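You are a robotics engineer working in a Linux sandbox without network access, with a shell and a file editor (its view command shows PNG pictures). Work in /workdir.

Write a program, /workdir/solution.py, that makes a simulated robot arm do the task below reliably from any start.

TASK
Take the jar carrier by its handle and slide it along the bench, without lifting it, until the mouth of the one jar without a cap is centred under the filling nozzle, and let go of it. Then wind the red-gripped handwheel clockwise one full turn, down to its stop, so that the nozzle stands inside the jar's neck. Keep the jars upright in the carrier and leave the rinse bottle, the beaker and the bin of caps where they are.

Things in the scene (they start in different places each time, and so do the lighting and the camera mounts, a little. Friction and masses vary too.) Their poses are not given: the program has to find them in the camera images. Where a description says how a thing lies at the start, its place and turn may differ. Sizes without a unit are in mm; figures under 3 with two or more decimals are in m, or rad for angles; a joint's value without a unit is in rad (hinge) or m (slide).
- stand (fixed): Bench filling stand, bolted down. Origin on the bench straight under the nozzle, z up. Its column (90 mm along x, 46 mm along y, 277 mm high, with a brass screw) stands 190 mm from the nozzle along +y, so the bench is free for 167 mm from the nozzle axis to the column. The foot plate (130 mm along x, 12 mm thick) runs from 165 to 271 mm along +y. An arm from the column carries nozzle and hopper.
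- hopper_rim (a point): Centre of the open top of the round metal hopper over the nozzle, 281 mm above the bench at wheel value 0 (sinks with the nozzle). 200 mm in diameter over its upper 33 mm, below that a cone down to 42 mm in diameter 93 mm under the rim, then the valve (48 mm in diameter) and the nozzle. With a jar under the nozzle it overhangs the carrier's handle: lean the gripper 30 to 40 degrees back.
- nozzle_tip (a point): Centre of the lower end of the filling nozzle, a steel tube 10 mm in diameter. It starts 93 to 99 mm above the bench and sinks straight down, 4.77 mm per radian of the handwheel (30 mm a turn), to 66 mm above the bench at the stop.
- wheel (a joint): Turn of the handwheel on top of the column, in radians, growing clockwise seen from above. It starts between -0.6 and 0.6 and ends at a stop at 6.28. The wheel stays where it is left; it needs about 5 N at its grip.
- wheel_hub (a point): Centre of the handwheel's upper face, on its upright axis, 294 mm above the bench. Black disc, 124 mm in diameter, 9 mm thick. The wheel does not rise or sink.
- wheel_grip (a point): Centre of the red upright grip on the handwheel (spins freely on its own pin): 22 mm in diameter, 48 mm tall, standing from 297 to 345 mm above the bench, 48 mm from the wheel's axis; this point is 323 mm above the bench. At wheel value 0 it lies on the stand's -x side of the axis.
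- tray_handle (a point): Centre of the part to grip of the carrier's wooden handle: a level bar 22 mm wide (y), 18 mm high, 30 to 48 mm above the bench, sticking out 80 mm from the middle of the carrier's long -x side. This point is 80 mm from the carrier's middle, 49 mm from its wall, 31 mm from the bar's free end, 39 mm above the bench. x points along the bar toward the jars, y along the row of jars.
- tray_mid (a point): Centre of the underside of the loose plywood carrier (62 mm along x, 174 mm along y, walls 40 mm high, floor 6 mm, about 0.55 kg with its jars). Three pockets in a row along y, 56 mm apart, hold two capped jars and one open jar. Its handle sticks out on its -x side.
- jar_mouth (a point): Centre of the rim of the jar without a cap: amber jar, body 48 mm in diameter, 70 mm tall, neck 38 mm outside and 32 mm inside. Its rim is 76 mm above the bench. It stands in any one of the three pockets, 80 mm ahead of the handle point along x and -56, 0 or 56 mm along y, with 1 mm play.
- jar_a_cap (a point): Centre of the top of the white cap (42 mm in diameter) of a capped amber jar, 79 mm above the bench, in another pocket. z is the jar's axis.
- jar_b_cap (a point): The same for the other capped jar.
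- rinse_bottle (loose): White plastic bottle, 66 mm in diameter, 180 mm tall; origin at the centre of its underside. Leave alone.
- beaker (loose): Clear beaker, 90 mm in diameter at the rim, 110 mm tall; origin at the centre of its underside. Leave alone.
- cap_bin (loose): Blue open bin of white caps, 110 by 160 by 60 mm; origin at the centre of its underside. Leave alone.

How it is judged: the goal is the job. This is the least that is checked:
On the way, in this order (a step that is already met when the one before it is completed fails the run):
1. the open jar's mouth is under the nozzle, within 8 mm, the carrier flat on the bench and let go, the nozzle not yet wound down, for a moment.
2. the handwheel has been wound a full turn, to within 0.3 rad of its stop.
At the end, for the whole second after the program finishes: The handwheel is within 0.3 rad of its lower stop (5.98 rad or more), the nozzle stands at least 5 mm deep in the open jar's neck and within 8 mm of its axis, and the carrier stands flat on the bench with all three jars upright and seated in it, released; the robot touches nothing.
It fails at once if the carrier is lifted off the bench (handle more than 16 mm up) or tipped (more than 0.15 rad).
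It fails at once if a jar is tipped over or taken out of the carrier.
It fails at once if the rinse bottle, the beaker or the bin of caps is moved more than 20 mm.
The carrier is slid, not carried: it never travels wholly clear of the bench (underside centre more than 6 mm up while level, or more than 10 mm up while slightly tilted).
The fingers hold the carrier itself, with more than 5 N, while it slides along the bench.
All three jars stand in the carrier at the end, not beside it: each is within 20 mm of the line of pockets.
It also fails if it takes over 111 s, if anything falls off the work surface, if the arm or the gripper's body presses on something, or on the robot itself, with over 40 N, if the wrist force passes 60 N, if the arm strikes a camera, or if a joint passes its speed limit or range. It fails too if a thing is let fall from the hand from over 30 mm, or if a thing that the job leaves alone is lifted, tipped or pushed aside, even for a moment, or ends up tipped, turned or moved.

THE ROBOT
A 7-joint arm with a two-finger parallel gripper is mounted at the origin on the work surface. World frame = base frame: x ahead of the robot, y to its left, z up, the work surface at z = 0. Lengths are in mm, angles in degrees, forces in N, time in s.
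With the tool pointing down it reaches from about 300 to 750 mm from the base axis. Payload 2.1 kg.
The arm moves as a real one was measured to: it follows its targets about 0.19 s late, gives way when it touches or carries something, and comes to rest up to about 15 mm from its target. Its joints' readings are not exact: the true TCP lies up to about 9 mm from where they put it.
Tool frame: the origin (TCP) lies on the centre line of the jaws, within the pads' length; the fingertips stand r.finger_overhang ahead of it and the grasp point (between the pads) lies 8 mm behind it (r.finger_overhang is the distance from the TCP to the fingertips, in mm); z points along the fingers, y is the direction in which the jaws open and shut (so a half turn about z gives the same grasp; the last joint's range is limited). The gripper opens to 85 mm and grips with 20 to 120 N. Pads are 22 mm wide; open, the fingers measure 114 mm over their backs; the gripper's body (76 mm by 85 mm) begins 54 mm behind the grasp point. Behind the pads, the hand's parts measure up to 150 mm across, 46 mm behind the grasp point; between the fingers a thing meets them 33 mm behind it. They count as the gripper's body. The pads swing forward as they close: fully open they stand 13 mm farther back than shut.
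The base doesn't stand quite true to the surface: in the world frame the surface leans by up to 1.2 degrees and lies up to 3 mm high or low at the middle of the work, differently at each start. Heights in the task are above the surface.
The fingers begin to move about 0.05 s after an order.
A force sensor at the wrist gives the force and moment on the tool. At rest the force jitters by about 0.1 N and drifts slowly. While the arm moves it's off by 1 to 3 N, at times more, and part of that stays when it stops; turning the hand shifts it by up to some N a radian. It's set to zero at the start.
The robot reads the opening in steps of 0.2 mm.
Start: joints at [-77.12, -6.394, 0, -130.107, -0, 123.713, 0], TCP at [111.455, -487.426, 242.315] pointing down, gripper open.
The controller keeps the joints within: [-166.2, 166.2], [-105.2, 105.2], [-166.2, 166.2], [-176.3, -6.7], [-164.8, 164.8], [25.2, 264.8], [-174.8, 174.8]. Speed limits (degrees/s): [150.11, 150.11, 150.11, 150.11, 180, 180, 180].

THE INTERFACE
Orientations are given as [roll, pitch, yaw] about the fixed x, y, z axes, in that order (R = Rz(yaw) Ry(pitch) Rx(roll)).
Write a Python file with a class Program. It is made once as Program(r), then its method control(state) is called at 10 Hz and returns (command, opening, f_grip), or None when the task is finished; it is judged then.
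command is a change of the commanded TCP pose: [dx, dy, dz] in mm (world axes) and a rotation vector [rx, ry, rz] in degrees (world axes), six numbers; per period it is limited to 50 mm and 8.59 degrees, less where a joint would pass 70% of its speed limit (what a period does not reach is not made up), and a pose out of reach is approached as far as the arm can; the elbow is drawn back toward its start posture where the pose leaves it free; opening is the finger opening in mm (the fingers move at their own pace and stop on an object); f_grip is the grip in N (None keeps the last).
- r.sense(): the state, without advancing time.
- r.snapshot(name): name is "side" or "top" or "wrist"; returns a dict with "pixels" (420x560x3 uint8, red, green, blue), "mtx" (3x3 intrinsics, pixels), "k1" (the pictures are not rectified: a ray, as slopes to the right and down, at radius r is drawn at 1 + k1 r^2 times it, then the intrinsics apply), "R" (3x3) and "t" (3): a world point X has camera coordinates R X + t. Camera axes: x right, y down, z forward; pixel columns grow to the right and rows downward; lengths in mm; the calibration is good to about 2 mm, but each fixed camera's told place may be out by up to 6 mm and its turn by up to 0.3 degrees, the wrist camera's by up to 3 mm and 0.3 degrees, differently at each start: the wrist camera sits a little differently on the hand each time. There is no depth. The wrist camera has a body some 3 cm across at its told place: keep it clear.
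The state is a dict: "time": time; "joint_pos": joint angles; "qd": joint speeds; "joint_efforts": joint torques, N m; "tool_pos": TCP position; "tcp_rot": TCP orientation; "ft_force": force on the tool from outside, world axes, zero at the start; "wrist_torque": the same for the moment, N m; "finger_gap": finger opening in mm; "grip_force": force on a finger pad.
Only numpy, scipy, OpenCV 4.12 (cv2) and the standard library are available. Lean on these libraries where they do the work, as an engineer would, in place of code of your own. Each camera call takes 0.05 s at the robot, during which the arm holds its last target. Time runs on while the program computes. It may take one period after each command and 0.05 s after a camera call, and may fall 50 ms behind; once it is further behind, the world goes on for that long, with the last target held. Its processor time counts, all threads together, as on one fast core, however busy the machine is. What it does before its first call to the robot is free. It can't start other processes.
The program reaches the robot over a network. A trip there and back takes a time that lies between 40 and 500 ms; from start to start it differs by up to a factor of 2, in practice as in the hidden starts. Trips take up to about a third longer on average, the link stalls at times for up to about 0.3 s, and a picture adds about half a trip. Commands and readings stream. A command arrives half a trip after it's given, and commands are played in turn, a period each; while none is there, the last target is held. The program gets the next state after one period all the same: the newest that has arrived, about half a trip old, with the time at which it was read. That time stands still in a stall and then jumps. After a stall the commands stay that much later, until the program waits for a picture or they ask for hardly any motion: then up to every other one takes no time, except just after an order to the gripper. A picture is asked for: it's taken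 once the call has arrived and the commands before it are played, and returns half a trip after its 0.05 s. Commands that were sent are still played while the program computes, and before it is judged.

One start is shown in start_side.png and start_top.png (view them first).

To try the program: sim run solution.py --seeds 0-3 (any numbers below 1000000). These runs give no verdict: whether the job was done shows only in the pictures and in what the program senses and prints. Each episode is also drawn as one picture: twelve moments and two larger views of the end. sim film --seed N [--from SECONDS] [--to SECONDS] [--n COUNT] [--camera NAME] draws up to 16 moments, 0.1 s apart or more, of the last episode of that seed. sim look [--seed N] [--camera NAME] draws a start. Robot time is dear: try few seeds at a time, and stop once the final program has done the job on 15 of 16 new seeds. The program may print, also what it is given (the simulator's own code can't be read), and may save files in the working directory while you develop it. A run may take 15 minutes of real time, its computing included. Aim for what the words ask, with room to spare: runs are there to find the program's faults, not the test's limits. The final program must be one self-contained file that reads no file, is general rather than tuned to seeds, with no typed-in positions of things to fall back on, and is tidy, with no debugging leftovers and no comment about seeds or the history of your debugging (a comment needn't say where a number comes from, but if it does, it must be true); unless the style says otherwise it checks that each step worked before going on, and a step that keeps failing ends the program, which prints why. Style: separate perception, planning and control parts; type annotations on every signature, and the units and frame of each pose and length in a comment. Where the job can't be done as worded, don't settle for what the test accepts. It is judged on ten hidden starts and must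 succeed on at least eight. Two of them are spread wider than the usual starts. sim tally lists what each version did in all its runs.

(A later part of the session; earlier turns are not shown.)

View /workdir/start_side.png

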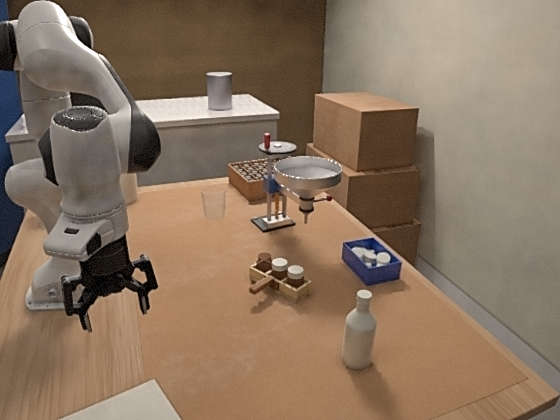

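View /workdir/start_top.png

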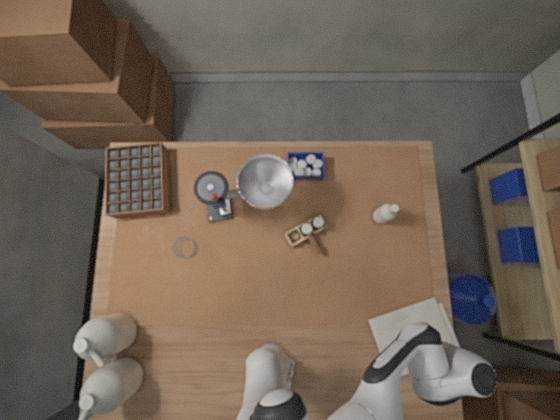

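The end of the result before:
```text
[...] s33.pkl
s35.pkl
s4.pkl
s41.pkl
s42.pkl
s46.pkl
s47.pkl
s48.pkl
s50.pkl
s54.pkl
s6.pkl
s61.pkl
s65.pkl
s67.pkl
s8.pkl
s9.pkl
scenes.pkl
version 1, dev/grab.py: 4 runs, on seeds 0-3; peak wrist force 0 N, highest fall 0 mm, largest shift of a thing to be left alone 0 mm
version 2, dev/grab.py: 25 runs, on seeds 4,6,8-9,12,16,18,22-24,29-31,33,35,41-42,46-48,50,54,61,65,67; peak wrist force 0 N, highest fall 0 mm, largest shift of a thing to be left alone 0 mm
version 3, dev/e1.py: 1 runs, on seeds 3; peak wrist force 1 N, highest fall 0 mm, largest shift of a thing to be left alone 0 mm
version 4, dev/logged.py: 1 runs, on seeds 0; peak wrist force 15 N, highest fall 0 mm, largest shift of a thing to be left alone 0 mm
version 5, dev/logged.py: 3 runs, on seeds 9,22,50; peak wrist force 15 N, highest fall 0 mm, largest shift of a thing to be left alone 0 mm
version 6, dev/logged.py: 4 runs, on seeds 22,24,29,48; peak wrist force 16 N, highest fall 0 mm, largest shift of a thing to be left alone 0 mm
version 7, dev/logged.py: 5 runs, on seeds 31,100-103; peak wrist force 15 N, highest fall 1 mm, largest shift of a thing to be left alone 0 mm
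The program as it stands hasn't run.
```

```bash
cd /workdir && sed -n 520,960p solution.py
```

```bash
cd /workdir && sed -n 960,1410p solution.py
```

```text
    def visible(self, edges: Array, place: Placement, solids: Sequence[Solid], needed: int) -> Array:
        """The edges that neither the solids nor the fingers hide; at least the needed number."""
        points = place.to_world(edges[:, :3])
        clear = sample(self.open_view, self.picture.project(points)[None])[0] > 0
        clear &= ~hidden(points, self.picture.eye, solids)
        if clear.sum() < needed:
            raise StepFailed("too little of what it looks for is in the wrist camera's view")
        return edges[clear]

    def _drawn(self, edges: Array, place: Placement) -> tuple[Array, Array]:
        """Pixels and unit normals of the edges in the picture."""
        pixels = self.picture.project(place.to_world(edges[:, :3]))
        along = self.picture.project(place.to_world(edges[:, :3] + edges[:, 3:])) - pixels
        return pixels, along[:, ::-1] * [1, -1] / np.linalg.norm(along, axis=1, keepdims=True)

    def search(self, edges: Array, guess: Placement, reach: float, turns: Sequence[float] = (0.0,)) -> Placement:
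        """The best place on a grid within `reach` (mm) of the guess, over added turns (rad)."""
        shifts = np.array(list(product(np.arange(-reach, reach + 1, 2.0), repeat=2)))
        found = []
        for turn in turns:
            place = replace(guess, yaw=guess.yaw + turn)
            nx, ny = self._drawn(edges, place)[1].T
            points = place.to_world(edges[:, :3]) + np.pad(shifts, ((0, 0), (0, 1)))[:, None]
            seen = sample(self.direction, self.picture.project(points))
            score = seen[..., 0] @ (nx * nx - ny * ny) + seen[..., 1] @ (2 * nx * ny)
            found.append((score.max(), place.shifted(shifts[np.argmax(score)])))
        return max(found, key=lambda item: item[0])[1]

    def refine(self, edges: Array, guess: Placement, spread: Sequence[float]) -> tuple[Placement, float]:
        """Least-squares fit near a guess, and the share of the edges that the picture bears out.

        `spread` is how far x, y (mm), yaw (rad) and z (mm) may be expected to lie from the guess.
        """
        start, scale = np.array([guess.x, guess.y, guess.yaw, guess.z]), np.asarray(spread, float)
        change = np.zeros(4)
        for reach in (5.0, 4.0, 3.0, 2.0, 2.0):  # pixels
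            pixels, normals = self._drawn(edges, Placement(*(start + change * scale)))
            steps = np.arange(-1.5 * reach, 1.5 * reach + 0.1, 0.25)
            nx, ny = normals.T
            tensor = sample(self.tensor, pixels[:, None] + normals[:, None] * steps[:, None])
            slope = np.sqrt(np.maximum(np.einsum("nsk,kn->ns", tensor, [nx * nx, nx * ny, ny * ny]), 0))
            peaks = slope * (slope >= ndimage.maximum_filter1d(slope, 5, axis=1)) * np.exp(-(steps / reach) ** 2)
            peaks[:, [0, -1]] = 0
            targets = pixels + normals * steps[peaks.argmax(1), None]
            weights = np.minimum(peaks.max(1) / (2 * self.FAINT), 1)

            def misfit(trial: Array) -> Array:
                drawn = self.picture.project(Placement(*(start + trial * scale)).to_world(edges[:, :3]))
                return np.r_[((drawn - targets) * normals).sum(1) * weights, trial]

            change = optimize.least_squares(misfit, change, loss="soft_l1", f_scale=0.7, max_nfev=12).x
        borne_out = (weights > 0.3) & (np.abs(misfit(change)[:-4]) < 1.5 * weights)
        return Placement(*(start + change * scale)), float(borne_out.mean())


def fit_carrier(fitter: EdgeFitter, scene: Scene, reach: float) -> tuple[Placement, float]:
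    """The carrier's exact place, within `reach` (mm) of where the scene has it, and the share of its edges seen."""
    def edges_at(place: Placement) -> Array:
        solids = scene.fixed_solids() + carrier_solids(place, scene.pocket_y) + [handle_solid(place)]
        return fitter.visible(carrier_edges(scene.pocket_y, place.to_local(fitter.picture.eye)), place, solids, 80)

    place = fitter.search(edges_at(scene.carrier), scene.carrier, reach, np.radians(np.arange(-12, 13, 2)))
    place, _ = fitter.refine(edges_at(place), place, (10, 10, 0.1, 8))
    return fitter.refine(edges_at(place), place, (10, 10, 0.1, 8))


def measure_carrier(fitter: EdgeFitter, scene: Scene) -> tuple[Placement, float]:
    """The carrier's exact place and the open jar's pocket (y in mm, carrier frame)."""
    for reach in (28, 76):  # mm; the wider search allows for a survey that was out by a pocket
        fits = [(*fit_carrier(fitter, replace(scene, pocket_y=y), reach), y) for y in POCKETS_Y]
        place, support, pocket_y = max(fits, key=lambda fit: fit[1] + 0.05 * (fit[2] == scene.pocket_y))
        if support > 0.62:
            return place, pocket_y
    raise StepFailed(f"the wrist picture shows only {support:.0%} of the carrier's edges")


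def measure_nozzle(fitter: EdgeFitter, scene: Scene, reach: float) -> Placement:
    """The stand's origin from its nozzle, within `reach` (mm) of where the scene has it, level with the carrier."""
    place = replace(scene.stand, z=scene.carrier.z)
    tip = NOZZLE_TIP - SINK_RATE * scene.wheel + 1.0  # with 1 mm added, views from two sides agree
    eye = place.to_local(fitter.picture.eye)
    solids = stand_solids(place, scene.wheel)
    tube = fitter.visible(tube_edges(tip, eye), place, solids, 12)
    valve = fitter.visible(valve_edges(tip, eye), place, solids, 0)
    both = np.vstack([tube, valve])
    place, support = fitter.refine(both, fitter.search(both, place, reach), (10, 10, 1e-3, 0.05))
    if support < 0.45:
        raise StepFailed(f"the wrist picture shows only {support:.0%} of the nozzle's edges")
    return fitter.refine(tube, place, (1.2, 1.2, 1e-3, 0.05))[0]  # the tube alone suffers least from the bench's lean


def measure_offset(fitter: EdgeFitter, scene: Scene) -> tuple[Placement, Array]:
    """The carrier's place, and the way from the open jar's axis to the nozzle's (x, y in mm, world axes)."""
    carrier, support = fit_carrier(fitter, scene, 20)
    if support < 0.55:
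        raise StepFailed(f"the wrist picture shows only {support:.0%} of the carrier's edges")
    stand = measure_nozzle(fitter, replace(scene, carrier=carrier), 30)
    mouth = mouth_edges((0.0, scene.pocket_y), carrier.to_local(fitter.picture.eye))
    by_mouth, _ = fitter.refine(mouth, carrier, (0.6, 0.6, 1e-4, 0.05))  # the jar has play in its pocket
    return carrier, replace(scene, carrier=by_mouth, stand=stand).to_nozzle()


def measure_wheel(fitter: EdgeFitter, scene: Scene) -> tuple[Placement, float]:
    """The stand's place that fits the wheel as the wrist camera sees it, and the wheel's value (rad)."""
    axis = Placement(*scene.stand.to_world([0, COLUMN_Y, 0])[:2], scene.stand.yaw, scene.stand.z)
    edges = fitter.visible(wheel_edges(), axis, [grip_solid(scene.stand, scene.wheel)], 50)
    axis = fitter.search(edges, axis, 36)
    for _ in range(2):
        axis, support = fitter.refine(edges, axis, (10, 10, 1e-3, 10))
    if support < 0.45:
        raise StepFailed(f"the wrist picture shows only {support:.0%} of the wheel's edges")
    stand = Placement(*axis.to_world([0, -COLUMN_Y, 0])[:2], axis.yaw, axis.z)
    return stand, find_wheel_value(fitter.picture, stand, scene.wheel)


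# ======================================================================================
# Planning: the arm
# ======================================================================================
PERIOD = 0.1  # s
START_JOINTS = np.radians([-77.12, -6.394, 0, -130.107, 0, 123.713, 0])
JOINT_LOW = np.radians([-166.2, -105.2, -166.2, -176.3, -164.8, 25.2, -174.8])
JOINT_HIGH = np.radians([166.2, 105.2, 166.2, -6.7, 164.8, 264.8, 174.8])
JOINT_STEP = np.radians(7.5)  # most that a joint is asked to turn in a period
POSTURE_PULL = 0.08 * np.array([0, 1, 1, 1, 1, 1, 0])  # per period; fitted to the controller's behaviour
# Modified Denavit-Hartenberg rows: a (mm), d (mm), twist (degrees).
LINKS = np.array([make_pose(Rotation.from_euler("x", twist, degrees=True).as_matrix(),
                            [a, -d * np.sin(np.radians(twist)), d * np.cos(np.radians(twist))])
                  for a, d, twist in ((0, 333, 0), (0, 0, -90), (0, 316, 90), (82.5, 0, 90),
                                      (-82.5, 384, -90), (0, 0, 90), (88, 0, 90))])
TOOL_LENGTH = 269.4  # mm, from the last joint's frame to the TCP
BASE_COLUMN = Solid(Placement(0, 0), (0, 400), radius=90)
# Spheres are rows of x, y, z, radius (mm). These cover the forearm, in the fifth joint's frame.
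FOREARM_SPHERES = np.array([[0, 0, 0, 58], [0, 80, 0, 52], [0, 75, -80, 42], [0, 50, -160, 48],
                            [0, 0, -240, 64], [0, 0, -330, 68]], float)
# These cover the carrier's box, in its own frame.
CARRIER_SPHERES = np.array([[x, y, 20, 8] for x in (-25, 0, 25) for y in np.linspace(-81, 81, 9)
                            if x or abs(y) > 80], float)


def hand_spheres(opening: float) -> Array:
    """Spheres (mm, tool frame) that cover fingers, gripper, camera and wrist at a finger opening (mm)."""
    pad, knuckle = opening / 2, 44 + 0.15 * opening
    finger = np.array([[0, pad + 5, 1, 11], [0, pad + 9, -18, 13], [0, (pad + knuckle) / 2 + 6, -36, 17],
                       [0, knuckle, -55, 19], [0, 36, -82, 26]])
    body = [[16, 0, -82, 26], [-16, 0, -82, 26], [0, 0, -110, 44], [0, 0, -148, 44], [0, 0, -190, 48],
            [48, 48, -186, 36], [0, 0, -238, 50], [0, 0, -280, 53], [-84, 14, -132, 24]]
    return np.vstack([finger, finger * [1, -1, 1, 1], body])


def place_spheres(spheres: Array, poses: Array) -> Array:
    """World centres (mm) of spheres fixed in frames with the given poses (..., 4, 4)."""
    centres = spheres[:, :3] @ np.swapaxes(poses[..., :3, :3], -1, -2) + poses[..., None, :3, 3]
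    return centres.astype(np.float32)


def joint_frames(joints: Array) -> Array:
    """Poses (n, 8, 4, 4) of the seven joints' frames and of the TCP, for joint angles (n, 7)."""
    turns = np.tile(np.eye(4), (len(joints), 7, 1, 1))
    turns[..., 0, 0] = turns[..., 1, 1] = np.cos(joints)
    turns[..., 1, 0] = np.sin(joints)
    turns[..., 0, 1] = -turns[..., 1, 0]
    steps = LINKS @ turns
    frames = [steps[:, 0]]
    for i in range(1, 7):
        frames.append(frames[-1] @ steps[:, i])
    frames.append(frames[-1] @ make_pose(np.eye(3), [0, 0, TOOL_LENGTH]))
    return np.stack(frames, 1)


def pose_error(goal: Array, pose: Array) -> Array:
    """Shift (mm) and rotation vector (rad), world axes, that take `pose` to `goal`; both may be stacks."""
    turn = Rotation.from_matrix(goal[..., :3, :3] @ np.swapaxes(pose[..., :3, :3], -1, -2)).as_rotvec()
    return np.concatenate([goal[..., :3, 3] - pose[..., :3, 3], turn], -1)


def displaced(pose: Array, change: Array) -> Array:
    """The pose after a shift (mm) and a rotation vector (rad) about its own origin, world axes."""
    return make_pose(Rotation.from_rotvec(change[3:]).as_matrix() @ pose[:3, :3], pose[:3, 3] + change[:3])


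def follow_once(joints: Array, goals: Array, periods: float = 1.0) -> Array:
    """Joint angles (n, 7) that the robot's controller is expected to choose for the next poses (n, 4, 4)."""
    for pull in (periods * POSTURE_PULL * (START_JOINTS - joints), np.zeros_like(joints)):
        frames = joint_frames(joints)
        axes, levers = frames[:, :7, :3, 2], (frames[:, 7:, :3, 3] - frames[:, :7, :3, 3]) / 1000
        transposed = np.concatenate([np.cross(axes, levers), axes], -1)
        jacobian = np.swapaxes(transposed, 1, 2)
        error = pose_error(goals, frames[:, 7]) * [1e-3, 1e-3, 1e-3, 1, 1, 1]
        rest = np.linalg.solve(jacobian @ transposed + 1e-4 * np.eye(6), error[..., None] - jacobian @ pull[..., None])
        joints = np.clip(joints + pull + (transposed @ rest)[..., 0], JOINT_LOW, JOINT_HIGH)
    return joints


# ======================================================================================
# Planning: paths (stacks of poses, one a period) and their costs
# ======================================================================================
FREE_SPEED, FREE_TURN = 220.0, np.radians(40)  # mm/s and rad/s, means over a move
SWING_SPEED = np.radians(45)  # rad/s, of the fastest joint
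NEAR_SPEED = 90.0  # mm/s, close to a thing
SLIDE_SPEED, SLIDE_TURN = 70.0, np.radians(18)  # mm/s and rad/s, with the carrier
WIDE_OPEN, HALF_OPEN = 85.0, 54.0  # mm
GOOD_CLEARANCE, LEAST_CLEARANCE = 45.0, 12.0  # mm
LAST_RESORT_CLEARANCE = 4.0  # mm, when nothing keeps the least
STAND_OFF = 65.0  # mm, along the tool's axis before and after a grasp


@dataclass(frozen=True)
class Posture:
    """Where the arm is told to be."""
    pose: Array  # TCP, world frame
    joints: Array  # rad


def tool_rotation(yaw: float, lean: float, roll: float = 0.0) -> Array:
    """The tool pointing down with its x along `yaw`, leant back, then rolled about that heading (rad)."""
    return Rotation.from_euler("ZXY", [yaw, roll, -lean]).as_matrix() @ np.diag([1.0, -1.0, -1.0])


def backed_off(pose: Array, distance: float) -> Array:
    """The pose drawn back along the tool's axis by a distance (mm)."""
    return pose @ make_pose(np.eye(3), [0, 0, -distance])


def raised(pose: Array, height: float) -> Array:
    """The pose lifted by a height (mm)."""
    return make_pose(pose[:3, :3], pose[:3, 3] + [0, 0, height])


def easing(duration: float) -> Array:
    """Shares (n, 1) of a move done after each period, starting and ending gently; duration in s."""
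    u = np.linspace(0, 1, int(np.ceil(duration / PERIOD)) + 3)[1:, None]
    return u * u * (3 - 2 * u)


def blend(start: Array, end: Array, shares: Array) -> Array:
    """Poses at shares (n, 1) of the straight way from one pose to another."""
    change = shares * pose_error(end, start)
    poses = np.tile(np.eye(4), (len(shares), 1, 1))
    poses[:, :3, :3] = Rotation.from_rotvec(change[:, 3:]).as_matrix() @ start[:3, :3]
    poses[:, :3, 3] = start[:3, 3] + change[:, :3]
    return poses


def glide(poses: Sequence[Array], speed: float = FREE_SPEED, turn: float = FREE_TURN) -> Array:
    """A path through poses, straight from each to the next (speed in mm/s, turn in rad/s)."""
    legs = []
    for start, end in zip(poses, poses[1:]):
        change = pose_error(end, start)
        duration = max(np.linalg.norm(change[:3]) / speed, np.linalg.norm(change[3:]) / turn)
        legs.append(blend(start, end, easing(duration)))
    return np.concatenate(legs)


def crowding(clearance: Array) -> Array:
    """Cost (s) of passing close to things, from the clearance (mm) at each step of a path (the last axis)."""
    squeeze = np.maximum(1 - clearance / GOOD_CLEARANCE, 0) ** 2
    return 20 * squeeze.max(-1) + 10 * squeeze.mean(-1)


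def strain(track: Array, stride: int) -> Array:
    """Cost (s) of joint tracks (paths, steps, 7; rad; `stride` periods a step); infinite if they cannot be run."""
    room = np.degrees(np.minimum(track - JOINT_LOW, JOINT_HIGH - track)[:, 1:].min((1, 2)))
    haste = np.abs(np.diff(track, axis=1)).max((1, 2)) / (stride * JOINT_STEP)
    stretch = np.degrees(track[:, 1:, 3].max(1)) + 60  # degrees by which the elbow is too nearly straight
    cost = 8 * np.maximum(1 - room / 15, 0) ** 2 + 4 * np.maximum(haste - 0.5, 0) + np.maximum(stretch, 0) / 4
    # A straight wrist that is turned out of the arm's plane makes the joints race.
    awkward = np.maximum(1 - np.abs(track[..., 5] - np.pi) / 0.3, 0) * np.minimum(np.abs(track[..., 4]), 1)
    cost += 4 * awkward.max(1) + 8 * awkward[:, -1]
    # So does the way back from a wrist left turned far out, above all if it is bent backward.
    twist, backward = np.abs(track[:, -1, 4]), track[:, -1, 5] > np.pi
    cost += np.where(backward, 10 * np.maximum(twist - 0.5, 0), 3 * np.maximum(twist - 1.7, 0))
    return np.where((room < 2) | (haste > 2.5), np.inf, cost)


def rate_paths(paths: Sequence[Array], joints: Array, solids: Sequence[Solid], opening: float,
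               measured: Sequence[Solid], least: float = LEAST_CLEARANCE) -> tuple[Array, Array]:
    """Cost (s) of each path at a finger opening (mm), and the joint angles (paths, 7) at its end.

    `joints` are the angles at the start, for all paths or for each. `measured` are solids whose
    place the wrist camera has given, so that the hand may pass them more closely.
    The cost is infinite if the arm cannot follow the path or comes nearer than `least` (mm) to anything.
    """
    stride = 2  # periods
    lengths = np.array([len(path) for path in paths])
    steps = np.arange(stride - 1, lengths.max() + 2 * stride, stride)
    poses = np.stack([path[np.minimum(steps, len(path) - 1)] for path in paths])
    angles = [np.broadcast_to(joints, (len(paths), 7))]
    for i, step in enumerate(steps):
        moving = (step < lengths + 2 * stride)[:, None]
        angles.append(np.where(moving, follow_once(angles[-1], poses[:, i], stride), angles[-1]))
    track = np.stack(angles, 1)
    frames = joint_frames(track[:, 1:].reshape(-1, 7)).reshape(len(paths), -1, 8, 4, 4)
    out_of_reach = np.linalg.norm(frames[:, :, 7, :3, 3] - poses[:, :, :3, 3], axis=-1).max(1) > 6

    spheres = hand_spheres(opening)
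    hand, forearm = place_spheres(spheres, poses), place_spheres(FOREARM_SPHERES, frames[:, :, 4])
    centres, radii = np.concatenate([hand, forearm], 2), np.r_[spheres[:, 3], FOREARM_SPHERES[:, 3]]
    gaps = np.minimum(distance_to([*solids, BASE_COLUMN], centres), distance_to(measured, centres) + 12)
    clearance = (gaps - radii).min(2)
    too_near = clearance.min(1) < np.minimum(least, clearance[:, 0] - 2)

    cost = lengths * PERIOD + crowding(clearance) + strain(track, stride)
    return np.where(too_near | out_of_reach, np.inf, cost), track[:, -1]


def swings(start: Posture, goal: Array) -> list[Array]:
    """Paths that turn all joints evenly, one to each wrist posture that reaches the goal pose."""
    wrists = np.radians([[0, 120, 0], [80, 145, -90], [-80, 145, 90], [0, 215, 0]])
    ends = np.hstack([np.tile([np.arctan2(goal[1, 3], goal[0, 3]), 0, 0, -2.3], (len(wrists), 1)), wrists])
    for poses in np.stack([blend(pose, goal, easing(1.2)) for pose in joint_frames(ends)[:, 7]], 1):
        ends = follow_once(ends, poses)
    paths, taken = [], []
    for end, pose in zip(ends, joint_frames(ends)[:, 7]):
        arrives = np.all(np.abs(pose_error(goal, pose)) < [0.5, 0.5, 0.5, 0.01, 0.01, 0.01])
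        if arrives and all(np.abs(end - other).max() > 0.3 for other in taken):
            taken.append(end)
            duration = max(np.abs(end - start.joints).max() / SWING_SPEED,
                           np.linalg.norm(goal[:3, 3] - start.pose[:3, 3]) / FREE_SPEED)
            path = joint_frames(start.joints + easing(duration) * (end - start.joints))[:, 7]
            paths.append(np.concatenate([path, [goal]]))
    return paths


def ways(start: Posture, goal: Array) -> list[Array]:
    """Free paths to a pose: straight, over the top, round the side, and by swinging the joints."""
    middle = raised(displaced(start.pose, pose_error(goal, start.pose) / 2), 50)
    top = max(start.pose[2, 3], goal[2, 3]) + 40
    inward = np.r_[-middle[:2, 3] / np.linalg.norm(middle[:2, 3]), 0, 0, 0, 0]
    return swings(start, goal) + [glide([start.pose, *via, goal]) for via in (
        [], [raised(goal, top - goal[2, 3])], [raised(start.pose, top - start.pose[2, 3])], [backed_off(goal, 90)],
        [displaced(middle, 90 * inward)], [displaced(middle, np.array([0, -110, 0, 0, 0, 0]))])]


# ======================================================================================
# Planning: looks, carrier moves and the crank
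# ======================================================================================
@dataclass(frozen=True)
class HandleGrasp:
    """A way to hold the carrier's handle."""
    lean: float  # rad, back from upright
    roll: float = 0.0  # rad, about the bar
    along: float = -88.0  # mm, the TCP's x in the carrier frame
    opening: float = HALF_OPEN  # mm, on the way in and out
    height: float = HANDLE_Z - 1  # mm, the TCP's z in the carrier frame

    def tool_pose(self, carrier: Placement) -> Array:
        """The TCP's pose when it holds the carrier at a place."""
        rotation = tool_rotation(carrier.yaw, self.lean, self.roll)
        return make_pose(rotation, carrier.to_world([self.along, 0, self.height]))

    def carrier_in(self, tool: Array) -> Placement:
        """The place of the held carrier for a TCP pose."""
        yaw = np.arctan2(tool[0, 1], -tool[1, 1])
        x, y, z = tool[:3, 3] - rot_z(yaw) @ [self.along, 0, self.height]
        return Placement(x, y, yaw, z)


@dataclass(frozen=True)
class Transfer:
    """One move of the carrier: reach for the handle, then slide."""
    grasp: HandleGrasp
    reach: Array  # path
    slide: Array  # path
    goal: Placement
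    cost: float  # s


LEANT_GRASPS = [HandleGrasp(np.radians(lean)) for lean in (30, 35, 40, 46)]
STEEP_GRASPS = [HandleGrasp(np.radians(lean)) for lean in (-8, 5, 18, 54)]
ROLLED_GRASPS = [HandleGrasp(np.radians(lean), np.radians(roll), along, 46.0)
                 for lean, roll, along in product((-20, -8, 5, 20, 35), (-30, 30, 40, 48), (-72, -94))]


def best_way(scene: Scene, start: Posture, goals: Sequence[tuple[Array, float]]) -> tuple[float, Array, Posture]:
    """The cheapest free path to any of the poses, each with an added cost (s): its cost, itself, and its end."""
    options = [(path, extra) for pose, extra in goals for path in ways(start, pose)]
    paths = [path for path, _ in options]
    costs, joints = rate_paths(paths, start.joints, scene.all_solids(), WIDE_OPEN, [scene.bench()])
    costs += [extra for _, extra in options]
    best = int(np.argmin(costs))
    return costs[best], paths[best], Posture(paths[best][-1], joints[best])


def plan_free_move(scene: Scene, start: Posture, goals: Sequence[tuple[Array, float]]) -> Array:
    """A path to one of the poses; by way of an upright pose near the robot if the direct ones are poor."""
    cost, path, _ = best_way(scene, start, goals)
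    if cost > 12 + min(extra for _, extra in goals):
        heading = np.arctan2(start.pose[1, 3], start.pose[0, 3])
        uprights = [(make_pose(tool_rotation(heading + aside, 0.1), rot_z(heading + aside) @ [radius, 0, z]), 0.0)
                    for aside, (radius, z) in product((-0.6, -0.3, 0.0), ((340, 330), (420, 260)))]
        first_cost, first, halfway = best_way(scene, start, uprights)
        second_cost, second, _ = best_way(scene, halfway, goals)
        if first_cost + second_cost < cost:
            cost, path = first_cost + second_cost, np.concatenate([first, second])
    if not np.isfinite(cost):
        raise StepFailed("no safe way to aim the wrist camera")
    return path


def plan_look(scene: Scene, start: Posture, camera: Array, target: Array, landmarks: Array,
              views: Sequence[tuple[float, float, float, float]]) -> Array:
    """A path that aims the wrist camera (its pose in the tool frame) at a target, with landmarks in sight.

    Each view is the tool's yaw and lean (rad), the camera's distance (mm) and an added cost (s).
    """
    goals, spheres = [], hand_spheres(WIDE_OPEN)
    for yaw, lean, distance, extra in views:
        rotation = tool_rotation(yaw, lean)
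        pose = make_pose(rotation, target - rotation @ (camera[:3, 3] + distance * camera[:3, 2]))
        roomy = (distance_to(scene.all_solids(), place_spheres(spheres, pose)) - spheres[:, 3]).min() > 20
        unseen = hidden(landmarks, (pose @ camera)[:3, 3], scene.fixed_solids()).mean()
        if roomy and unseen < 0.45:
            goals.append((pose, extra + 30 * unseen))
    if not goals:
        raise StepFailed("no clear line of sight for the wrist camera")
    return plan_free_move(scene, start, goals)


def plan_carrier_look(scene: Scene, start: Posture, camera: Array) -> Array:
    """A path to a view of the whole carrier."""
    landmarks = scene.carrier.to_world([[0, -56, 79], [0, 0, 79], [0, 56, 79], [-45, 0, 48], [-105, 0, 48]])
    views = [(scene.carrier.yaw + np.radians(turn), np.radians(lean), distance, abs(turn) / 12 + distance / 60)
             for turn, lean, distance in product((-30, 0, 25, 50, 80), (5, 20, 35, 46), (310, 380))]
    return plan_look(scene, start, camera, scene.carrier.to_world([-15, 0, 55]), landmarks, views)


def plan_nozzle_look(scene: Scene, start: Posture, camera: Array) -> Array:
    """A path to a view of the nozzle and the carrier under it."""
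    landmarks = scene.stand.to_world([[0, 0, 100], [0, 0, 140], [0, 0, 150]]) + rot_z(scene.carrier.yaw) @ [-30, 0, 0]
    views = [(scene.carrier.yaw + np.radians(turn), np.radians(lean), distance, abs(turn) / 12 + distance / 40)
             for turn, lean, distance in product((-20, 0, 20, 35), (30, 37, 44), (310, 345, 380))]
    return plan_look(scene, start, camera, scene.carrier.to_world([0, 0.7 * scene.pocket_y, 80]), landmarks, views)


def plan_wheel_look(scene: Scene, start: Posture, camera: Array) -> Array:
    """A path to a view of the wheel from above."""
    hub = scene.stand.to_world([0, COLUMN_Y, WHEEL_TOP + 10])
    heading = np.arctan2(hub[1], hub[0])
    views = [(heading + np.radians(turn), np.radians(lean), 300, abs(turn) / 30 + lean / 15)
             for turn, lean in product((-40, -20, 0, 20, 40), (0, 12, 25))]
    return plan_look(scene, start, camera, hub, hub[None], views)
```

```text
    return plan_look(scene, start, camera, hub, hub[None], views)


def under_nozzle(scene: Scene, yaw: float) -> Placement:
    """The carrier's place, at a yaw (rad), with the open jar under the nozzle."""
    x, y, _ = scene.stand.origin - rot_z(yaw) @ [0, scene.pocket_y, 0]
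    return Placement(x, y, yaw, scene.carrier.z)


def carrier_routes(scene: Scene, goal: Placement, detours: bool, least: float) -> list[tuple[float, list[Placement]]]:
    """The best ways for the carrier to a goal, straight or by one place between, with their costs (s).

    `least` is the clearance (mm) it must keep from other things, unless it starts closer.
    """
    start, grasp, solids = scene.carrier, LEANT_GRASPS[0], scene.fixed_solids()
    routes = [[start, goal]]
    if detours:
        routes += [[start, end.shifted(by), goal] for end, by in product(
            (start, goal), ((-45, 0), (-110, 0), (-50, -70), (0, -100), (-45, 45)))]
        routes += [[start, Placement(min(start.x, goal.x) - by, start.y, goal.yaw, start.z), goal] for by in (0, 40)]
    rated = []
    for route in routes:
        tools = glide([grasp.tool_pose(place) for place in route], 2 * SLIDE_SPEED, 2 * SLIDE_TURN)
        poses = np.concatenate([[start.pose], tools @ np.linalg.inv(grasp.tool_pose(start)) @ start.pose])
        clearance = (distance_to(solids, place_spheres(CARRIER_SPHERES, poses)) - CARRIER_SPHERES[:, 3]).min(1)
        if clearance.min() >= min(least, clearance[0] - 2):
            rated.append((float(crowding(clearance)), 2 * len(poses) * PERIOD, route))
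    return [(cost, route) for cost, _, route in sorted(rated, key=lambda item: item[0] + item[1])[:5]]


def plan_transfer(scene: Scene, start: Posture, grasps: Sequence[HandleGrasp], goals: dict[Placement, float],
                  detours: bool = True, least: float = LEAST_CLEARANCE) -> Optional[Transfer]:
    """The cheapest transfer with one of the grasps to one of the goals, each with an added cost (s); or none."""
    fixed = scene.fixed_solids() + [grip_solid(scene.stand, scene.wheel)]
    opening = max(grasp.opening for grasp in grasps)
    spheres = hand_spheres(opening)
    reaches = []
    for grasp in grasps:
        pose = grasp.tool_pose(scene.carrier)
        if (distance_to(fixed, place_spheres(spheres, pose)) - spheres[:, 3]).min() > least:
            before = backed_off(pose, STAND_OFF)
            last = glide([before, pose], NEAR_SPEED)
            reaches += [(grasp, np.concatenate([way, last])) for way in ways(start, before)]
    if not reaches:
        return None
    measured = carrier_solids(scene.carrier, scene.pocket_y) + [scene.bench()]
    costs, joints = rate_paths([path for _, path in reaches], start.joints, fixed, opening, measured, least)
    costs += [4 * abs(grasp.roll) for grasp, _ in reaches]
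    best_reach: dict[HandleGrasp, int] = {}
    for i in np.argsort(costs)[:np.isfinite(costs).sum()]:
        best_reach.setdefault(reaches[i][0], i)
    routes = [(cost + extra, route) for goal, extra in goals.items()
              for cost, route in carrier_routes(scene, goal, detours, least)]
    options = list(product(list(best_reach.values())[:5], routes))
    if not options:
        return None
    slides = [glide([reaches[i][0].tool_pose(place) for place in route], SLIDE_SPEED, SLIDE_TURN)
              for i, (_, route) in options]
    with_retreat = [np.concatenate([slide, glide([slide[-1], backed_off(slide[-1], 1.7 * STAND_OFF)])])
                    for slide in slides]
    totals, _ = rate_paths(with_retreat, joints[[i for i, _ in options]], fixed, opening, [scene.bench()], least)
    totals += [costs[i] + route_cost for i, (route_cost, _) in options]
    best = int(np.argmin(totals))
    i, (_, route) = options[best]
    return Transfer(*reaches[i], slides[best], route[-1], totals[best]) if np.isfinite(totals[best]) else None


def plan_main_transfer(scene: Scene, start: Posture) -> Transfer:
    """Straight to the nozzle if there is room for that; else first out into the open, to be taken hold of anew."""
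    heading = np.arctan2(scene.stand.y, scene.stand.x)
    goals = {under_nozzle(scene, heading + turn): 0.0 for turn in np.radians(np.arange(-35, 56, 10))}
    for least in (LEAST_CLEARANCE, LAST_RESORT_CLEARANCE):
        direct = plan_transfer(scene, start, LEANT_GRASPS, goals, least=least)
        if direct and direct.cost < 40:
            return direct
        stops = {}
        for turn, (back, aside) in product((0.25, 0.7), ((110, 0), (20, 130), (110, 130))):
            stop = under_nozzle(scene, heading + turn).shifted(rot_z(heading + turn) @ [-back, -aside, 0])
            onward = plan_transfer(replace(scene, carrier=stop), start, LEANT_GRASPS[2:3], goals, False, least)
            if onward:
                stops[stop] = onward.cost + 5
        staged = plan_transfer(scene, start, LEANT_GRASPS + STEEP_GRASPS, stops, least=least)
        if direct or staged:
            return min(filter(None, (direct, staged)), key=lambda transfer: transfer.cost)
        rolled = plan_transfer(scene, start, ROLLED_GRASPS, stops, least=least)
        if rolled:
            return rolled
    raise StepFailed("no safe way to take the carrier by its handle and slide it under the nozzle")


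def plan_correction(scene: Scene, start: Posture, grasp: HandleGrasp) -> Transfer:
    """A short slide that centres the jar, with the same grasp as before if that is safe."""
    goals = {under_nozzle(scene, scene.carrier.yaw): 0.0}
    transfer = plan_transfer(scene, start, [grasp], goals, detours=False, least=LAST_RESORT_CLEARANCE)
    return transfer or plan_main_transfer(scene, start)


def crank_path(stand: Placement, rotation: Array, values: Iterable[float]) -> Array:
    """The TCP's poses on the wheel's grip for a series of wheel values (rad), at a fixed tool rotation."""
    return np.array([make_pose(rotation, grip_point(stand, value) + [0, 0, 2]) for value in values])


def plan_crank_reach(scene: Scene, start: Posture) -> Array:
    """A path down onto the wheel's grip, with a tool rotation that lets the arm make the whole turn."""
    hub = scene.stand.to_world([0, COLUMN_Y, 0])
    reaches, wholes = [], []
    for turn, lean in product((-40, -20, 0, 20, 40), (0, 12, 24)):
        rotation = tool_rotation(np.arctan2(hub[1], hub[0]) + np.radians(turn), np.radians(lean))
        circle = crank_path(scene.stand, rotation, np.linspace(scene.wheel, WHEEL_STOP + 0.5, 50))
        above = raised(circle[0], STAND_OFF)
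        reaches.append(np.concatenate([glide([start.pose, above]), glide([above, circle[0]], NEAR_SPEED)]))
        wholes.append(np.concatenate([reaches[-1], circle, glide([circle[-1], raised(circle[-1], STAND_OFF)])]))
    costs, _ = rate_paths(wholes, start.joints, scene.bystanders, HALF_OPEN, stand_solids(scene.stand, scene.wheel))
    if not np.isfinite(costs).any():
        raise StepFailed("no safe way to turn the wheel")
    return reaches[int(np.argmin(costs))]


# ======================================================================================
# Control
# ======================================================================================
Steps = Generator[Array, None, Any]  # yields one pose change a period: mm and degrees, world axes


def off_track(path: Array, pose: Array) -> Array:
    """The way (x, y in mm, world axes) from a pose to a path, leaving out how far it lags along the path."""
    if len(path) < 3:
        return np.zeros(2)
    errors = pose_error(path, pose)[:, [0, 1, 5]] * [1, 1, 100]  # a turn counts as the shift it gives at 100 mm
    nearest = int(np.argmin(np.linalg.norm(errors, axis=1)))
    along = np.gradient(errors, axis=0)[nearest]
    return (errors[nearest] - along * (along @ errors[nearest]) / (along @ along + 1e-9))[:2]


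class Arm:
    """Streams paths to the robot, trims its resting error, and watches the wrist force."""
    RESPONSE = 0.4  # s, for the arm to act on a command once it has it
    FREE_FORCE = 22.0  # N, more than this means a collision

    def __init__(self, robot: Any) -> None:
        self.robot = robot
        self.state = robot.sense()
        self.joints = START_JOINTS  # rad, expected for the commanded pose
        self.commanded = joint_frames(START_JOINTS[None])[0, 7]
        self.wanted = self.commanded  # the commanded pose is this one displaced by the trim
        self.trim = np.zeros(6)  # mm and rad, world axes
        self.opening, self.squeeze = WIDE_OPEN, 40.0  # mm, N
        self.trip = 0.3  # s, to the robot and back
        self.force_zero = np.zeros(3)
        self.force_limit = self.FREE_FORCE

    @property
    def time(self) -> float:
        return float(self.state["time"])

    @property
    def pose(self) -> Array:
        """The TCP's pose as the robot reads it."""
        rotation = Rotation.from_euler("xyz", self.state["tcp_rot"], degrees=True).as_matrix()
        return make_pose(rotation, self.state["tool_pos"])

    @property
    def force(self) -> Array:
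        """Force on the tool (N, world axes) since it was last zeroed."""
        return np.asarray(self.state["ft_force"]) - self.force_zero

    def zero_force(self) -> None:
        self.force_zero = np.array(self.state["ft_force"], float)

    def posture(self) -> Posture:
        """Where the next path starts."""
        return Posture(self.wanted, self.joints)

    def picture(self, name: str) -> Picture:
        """Takes a picture with the named camera."""
        shot = self.robot.snapshot(name)
        self.state = self.robot.sense()
        return Picture(shot)

    def timed_pictures(self, *names: str) -> list[Picture]:
        """Takes pictures, and learns the link's delay from the time they take."""
        before = self.time
        pictures = [self.picture(name) for name in names]
        self.trip = float(np.clip(((self.time - before) / len(names) - 0.05) / 1.5, 0.05, 0.65))
        return pictures

    def step(self, wanted: Array) -> Steps:
        """Commands the next pose, over several periods if one would turn a joint too fast."""
        self.wanted = wanted
        goal = displaced(wanted, self.trim)
        turn = np.abs(follow_once(self.joints[None], goal[None])[0] - self.joints).max()
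        for left in range(int(turn / JOINT_STEP) + 1, 0, -1):
            change = pose_error(goal, self.commanded) / left
            self.commanded = displaced(self.commanded, change)
            self.joints = follow_once(self.joints[None], self.commanded[None])[0]
            yield np.r_[change[:3], np.degrees(change[3:])]
            if np.linalg.norm(self.force) > self.force_limit:
                raise StepFailed(f"the hand met a force of {np.linalg.norm(self.force):.0f} N that it did not expect")

    def travel(self, path: Array) -> Steps:
        """Follows a free path, letting the trim fade."""
        for pose in path:
            self.trim *= 0.85
            yield from self.step(pose)

    def rest(self, each_period: Callable[[], None] = lambda: None) -> Steps:
        """Holds the pose until the commands have been played and the arm stands still."""
        began, earlier = self.time, self.state
        while self.time < began + self.trip + self.RESPONSE + 1.2:
            each_period()
            yield from self.step(self.wanted)
            elapsed = self.time - earlier["time"]
            if elapsed > 0.05:
                speed = np.linalg.norm(np.subtract(self.state["tool_pos"], earlier["tool_pos"])) / elapsed
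                if self.time > began + self.trip + self.RESPONSE and speed < 3:  # mm/s
                    break
                earlier = self.state
        self.joints = follow_once(np.radians(self.state["joint_pos"])[None], self.commanded[None], 0.0)[0]

    def settle(self, shift: float, turn: float, tries: int) -> Steps:
        """Trims until the TCP is within a shift (mm) and a turn (rad) of the wanted pose; returns the shift left."""
        for left in range(tries, -1, -1):
            yield from self.rest()
            error = pose_error(self.wanted, self.pose)
            if not left or (np.linalg.norm(error[:3]) < shift and np.linalg.norm(error[3:]) < turn):
                return float(np.linalg.norm(error[:3]))
            self.trim += error

    def unload(self) -> Steps:
        """Gives way to the force on the tool, so that the arm does not spring when the fingers open."""
        self.trim[:3] += np.clip(self.force * 1.5, -5, 5)  # mm per N, and mm
        for _ in range(4):
            yield from self.step(self.wanted)

    def grip(self, squeeze: float) -> Steps:
        """Shuts the fingers with a force (N); returns whether they hold a bar of the expected width."""
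        self.opening, self.squeeze = 0.0, squeeze
        began, gaps = self.time, []
        while self.time < began + self.trip + 2.0:
            yield from self.step(self.wanted)
            gaps.append(self.state["finger_gap"])
            if self.state["grip_force"] > 0.4 * squeeze and len(gaps) > 2 and abs(gaps[-3] - gaps[-1]) < 0.7:
                return BAR_WIDTH - 5 < gaps[-1] < BAR_WIDTH + 9
        return False

    def let_go(self, opening: float) -> Steps:
        """Opens the fingers to an opening (mm)."""
        self.opening = opening
        began = self.time
        while self.state["finger_gap"] < opening - 8:
            if self.time > began + 3.0:
                raise StepFailed("the fingers do not open")
            yield from self.step(self.wanted)
        self.force_limit = self.FREE_FORCE


# ======================================================================================
# The job
# ======================================================================================
class Program:
    """Surveys the bench, centres the open jar under the nozzle, and winds the nozzle down."""
    # How far (mm) the jar may stand from the nozzle's axis, until a time (s): the wheel needs the rest.
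    CENTRED_UNTIL = ((3.0, 46.0), (4.5, 64.0), (6.5, 85.0))
    LAST_TRANSFER = 64.0  # s
    LAST_LOOK = 102.0  # s
    BENCH_PRESS = 4.0  # N, keeps the carrier down while it slides
    CRANK_SPEED = 1.1  # rad/s
    STOP_FORCE = 14.0  # N, along the grip's circle

    def __init__(self, r: Any) -> None:
        self.arm = Arm(r)
        self.scene: Scene
        self.camera: Array  # pose of the wrist camera in the tool frame
        self.steps = self.run()

    def control(self, state: dict) -> Optional[tuple[Array, float, float]]:
        """One period: the pose change (mm, degrees; world axes), opening (mm) and grip (N), or None when done."""
        self.arm.state = state
        command = next(self.steps, None)
        return None if command is None else (command, self.arm.opening, self.arm.squeeze)

    def run(self) -> Steps:
        """The whole job; a step that fails for good ends it with the reason printed."""
        try:
            self.survey()
            yield from self.centre_jar()
            yield from self.wind_wheel()
        except StepFailed as failure:
            print(f"Stopped at {self.arm.time:.1f} s: {failure}.")
            yield from self.stand_down()

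    def survey(self) -> None:
        """Finds the things roughly, and notes how the wrist camera sits on the hand."""
        top, side, wrist = self.arm.timed_pictures("top", "side", "wrist")
        self.camera = np.linalg.inv(self.arm.pose) @ make_pose(wrist.rotation.T, wrist.eye)
        self.scene = survey_scene(top, side)

    def look(self, plan: Callable[[Scene, Posture, Array], Array],
             measure: Callable[[EdgeFitter, Scene], Any]) -> Steps:
        """Aims the wrist camera and returns what is measured, trying again from a little aside if that fails."""
        arm = self.arm
        path = plan(self.scene, arm.posture(), self.camera)
        arm.opening = WIDE_OPEN
        for last_try in (False, False, True):
            yield from arm.travel(path)
            yield from arm.rest()
            picture = arm.picture("wrist")
            tool = make_pose(picture.rotation.T, picture.eye) @ np.linalg.inv(self.camera)
            try:
                return measure(EdgeFitter(picture, tool), self.scene)
            except StepFailed:
                if last_try:
                    raise
            path = glide([arm.wanted, arm.wanted @ make_pose(np.eye(3), [0, 8, -8])])

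    def centre_jar(self) -> Steps:
        """Slides the carrier and checks the result, until the open jar stands under the nozzle."""
        arm, scene = self.arm, self.scene
        grasp = None  # of the last transfer, if that went to the nozzle
        while arm.time < self.LAST_TRANSFER:
            if grasp is None:
                scene.carrier, scene.pocket_y = yield from self.look(plan_carrier_look, measure_carrier)
                scene.stand = replace(scene.stand, z=scene.carrier.z)
                transfer = plan_main_transfer(scene, arm.posture())
            else:
                transfer = plan_correction(scene, arm.posture(), grasp)
            held = yield from self.move_carrier(transfer, 4.0 if grasp is None else 1.5)
            at_nozzle = held and np.linalg.norm(replace(scene, carrier=transfer.goal).to_nozzle()) < 1
            grasp = transfer.grasp if at_nozzle else None
            if at_nozzle:
                offset = yield from self.check_centring()
                print(f"{arm.time:.1f} s: the open jar stands {offset:.1f} mm from the nozzle's axis.")
                if offset < next((allowed for allowed, until in self.CENTRED_UNTIL if arm.time < until), 0.0):
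                    return
        raise StepFailed("the open jar could not be centred under the nozzle in time")

    def check_centring(self) -> Steps:
        """Returns the distance (mm) between the jar's axis and the nozzle's, from one picture of both.

        The hand knows better than the camera where it left the carrier, so the scene's nozzle is placed
        relative to that: the errors of camera and joint readings then drop out of a correction.
        """
        scene = self.scene
        seen, offset = yield from self.look(plan_nozzle_look, measure_offset)
        if np.linalg.norm((seen.origin - scene.carrier.origin)[:2]) > 14:
            scene.carrier = seen
        scene.stand = replace(scene.stand.shifted(offset - scene.to_nozzle()), z=scene.carrier.z)
        return float(np.linalg.norm(offset))

    def move_carrier(self, transfer: Transfer, tolerance: float) -> Steps:
        """Takes the handle, slides the carrier, lets go and backs off; returns whether it got hold of the handle."""
        arm, scene, grasp = self.arm, self.scene, transfer.grasp
        arm.opening = grasp.opening
        yield from arm.travel(transfer.reach)
        miss = yield from arm.settle(2.0, np.radians(1.2), 2)
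        arm.zero_force()
        held = miss < 8 and (yield from arm.grip(60.0))
        if held:
            along, _, height = scene.carrier.to_local(arm.pose[:3, 3])
            yield from self.slide(transfer, replace(grasp, along=along, height=height), tolerance)
        yield from arm.let_go(grasp.opening)
        yield from arm.travel(glide([arm.wanted, backed_off(arm.wanted, STAND_OFF)], NEAR_SPEED))
        return held

    def slide(self, transfer: Transfer, grasp: HandleGrasp, tolerance: float) -> Steps:
        """Slides the held carrier to within a tolerance (mm) of its goal, feeling for the bench on the way."""
        arm, scene = self.arm, self.scene
        arm.force_limit = 32.0

        def press_on_bench() -> None:
            arm.trim[2] += np.clip(0.07 * (arm.force[2] - self.BENCH_PRESS), -0.8, 0.8)

        for done, pose in enumerate(transfer.slide):
            press_on_bench()
            arm.trim[:2] += 0.05 * off_track(transfer.slide[:done + 1], arm.pose)
            yield from arm.step(pose)
        jar, earlier = [0, scene.pocket_y, 0], np.full(2, np.inf)
        for left in range(5, -1, -1):
            yield from arm.rest(press_on_bench)
            scene.carrier = grasp.carrier_in(arm.pose)
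            error = (transfer.goal.to_world(jar) - scene.carrier.to_world(jar))[:2]
            size = float(np.linalg.norm(error))
            if not left or size < tolerance:
                break
            stuck = np.linalg.norm(error - earlier) < 0.3 * size  # friction has not given way yet
            arm.trim[:2] += error * (1 + 1.5 / size if stuck else 0.7)
            earlier = error
        if arm.state["finger_gap"] < BAR_WIDTH - 6:
            raise StepFailed("the handle slipped out of the fingers")
        yield from arm.unload()

    def wind_wheel(self) -> Steps:
        """Cranks the wheel to its stop and checks that it got there."""
        arm, scene = self.arm, self.scene
        for _ in range(2):
            scene.stand, scene.wheel = yield from self.look(plan_wheel_look, measure_wheel)
            reach = plan_crank_reach(scene, arm.posture())
            arm.opening = HALF_OPEN + 12
            yield from arm.travel(reach)
            miss = yield from arm.settle(3.5, np.radians(3), 1)
            arm.zero_force()
            held = miss < 10 and (yield from arm.grip(40.0))
            if held:
                yield from self.crank()
            yield from arm.let_go(HALF_OPEN)
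            yield from arm.travel(glide([arm.wanted, raised(arm.wanted, STAND_OFF)], NEAR_SPEED))
            if held:
                if arm.time < self.LAST_LOOK:  # later than that, the value that the hand felt has to do
                    _, scene.wheel = yield from self.look(plan_wheel_look, measure_wheel)
                print(f"{arm.time:.1f} s: the wheel stands at {scene.wheel:.2f} rad.")
                if scene.wheel > WHEEL_STOP - 0.2:
                    return
        raise StepFailed("the wheel could not be wound down to its stop")

    def crank(self) -> Steps:
        """Leads the held grip round its circle until the wheel's stop holds it back, then eases off."""
        arm, scene = self.arm, self.scene
        arm.force_limit = 42.0
        rotation, lead, speed = arm.wanted[:3, :3], scene.wheel, 0.0

        def track_wheel() -> None:
            scene.wheel = wheel_value_at(scene.stand, arm.pose[:3, 3], scene.wheel)

        while lead < WHEEL_STOP + 0.8:
            speed = min(speed + 0.2, self.CRANK_SPEED, max(1.3 * (WHEEL_STOP + 0.2 - lead), 0.3))
            lead += speed * PERIOD
            arm.trim[2] += np.clip(0.05 * arm.force[2], -0.5, 0.5)
            yield from arm.step(crank_path(scene.stand, rotation, [lead])[0])
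            track_wheel()
            resistance = -arm.force @ rot_z(scene.stand.yaw) @ [np.sin(scene.wheel), np.cos(scene.wheel), 0]
            if resistance > (self.STOP_FORCE if scene.wheel > WHEEL_STOP - 0.2 else 2 * self.STOP_FORCE):
                break
        else:
            yield from arm.rest(track_wheel)
        if scene.wheel < WHEEL_STOP - 0.5:
            raise StepFailed(f"the wheel jams at {scene.wheel:.1f} rad")
        yield from arm.travel(crank_path(scene.stand, rotation, np.linspace(lead, scene.wheel + 0.1, 5)))

    def stand_down(self) -> Steps:
        """After a failure: stops pushing, lets go and backs away a little."""
        arm = self.arm
        arm.force_limit, arm.trim = np.inf, np.zeros(6)
        yield from arm.travel(glide([arm.commanded, arm.pose]))
        arm.opening = max(arm.opening, HALF_OPEN)
        yield from arm.rest()
        yield from arm.travel(glide([arm.wanted, backed_off(arm.wanted, 30)], NEAR_SPEED))
```

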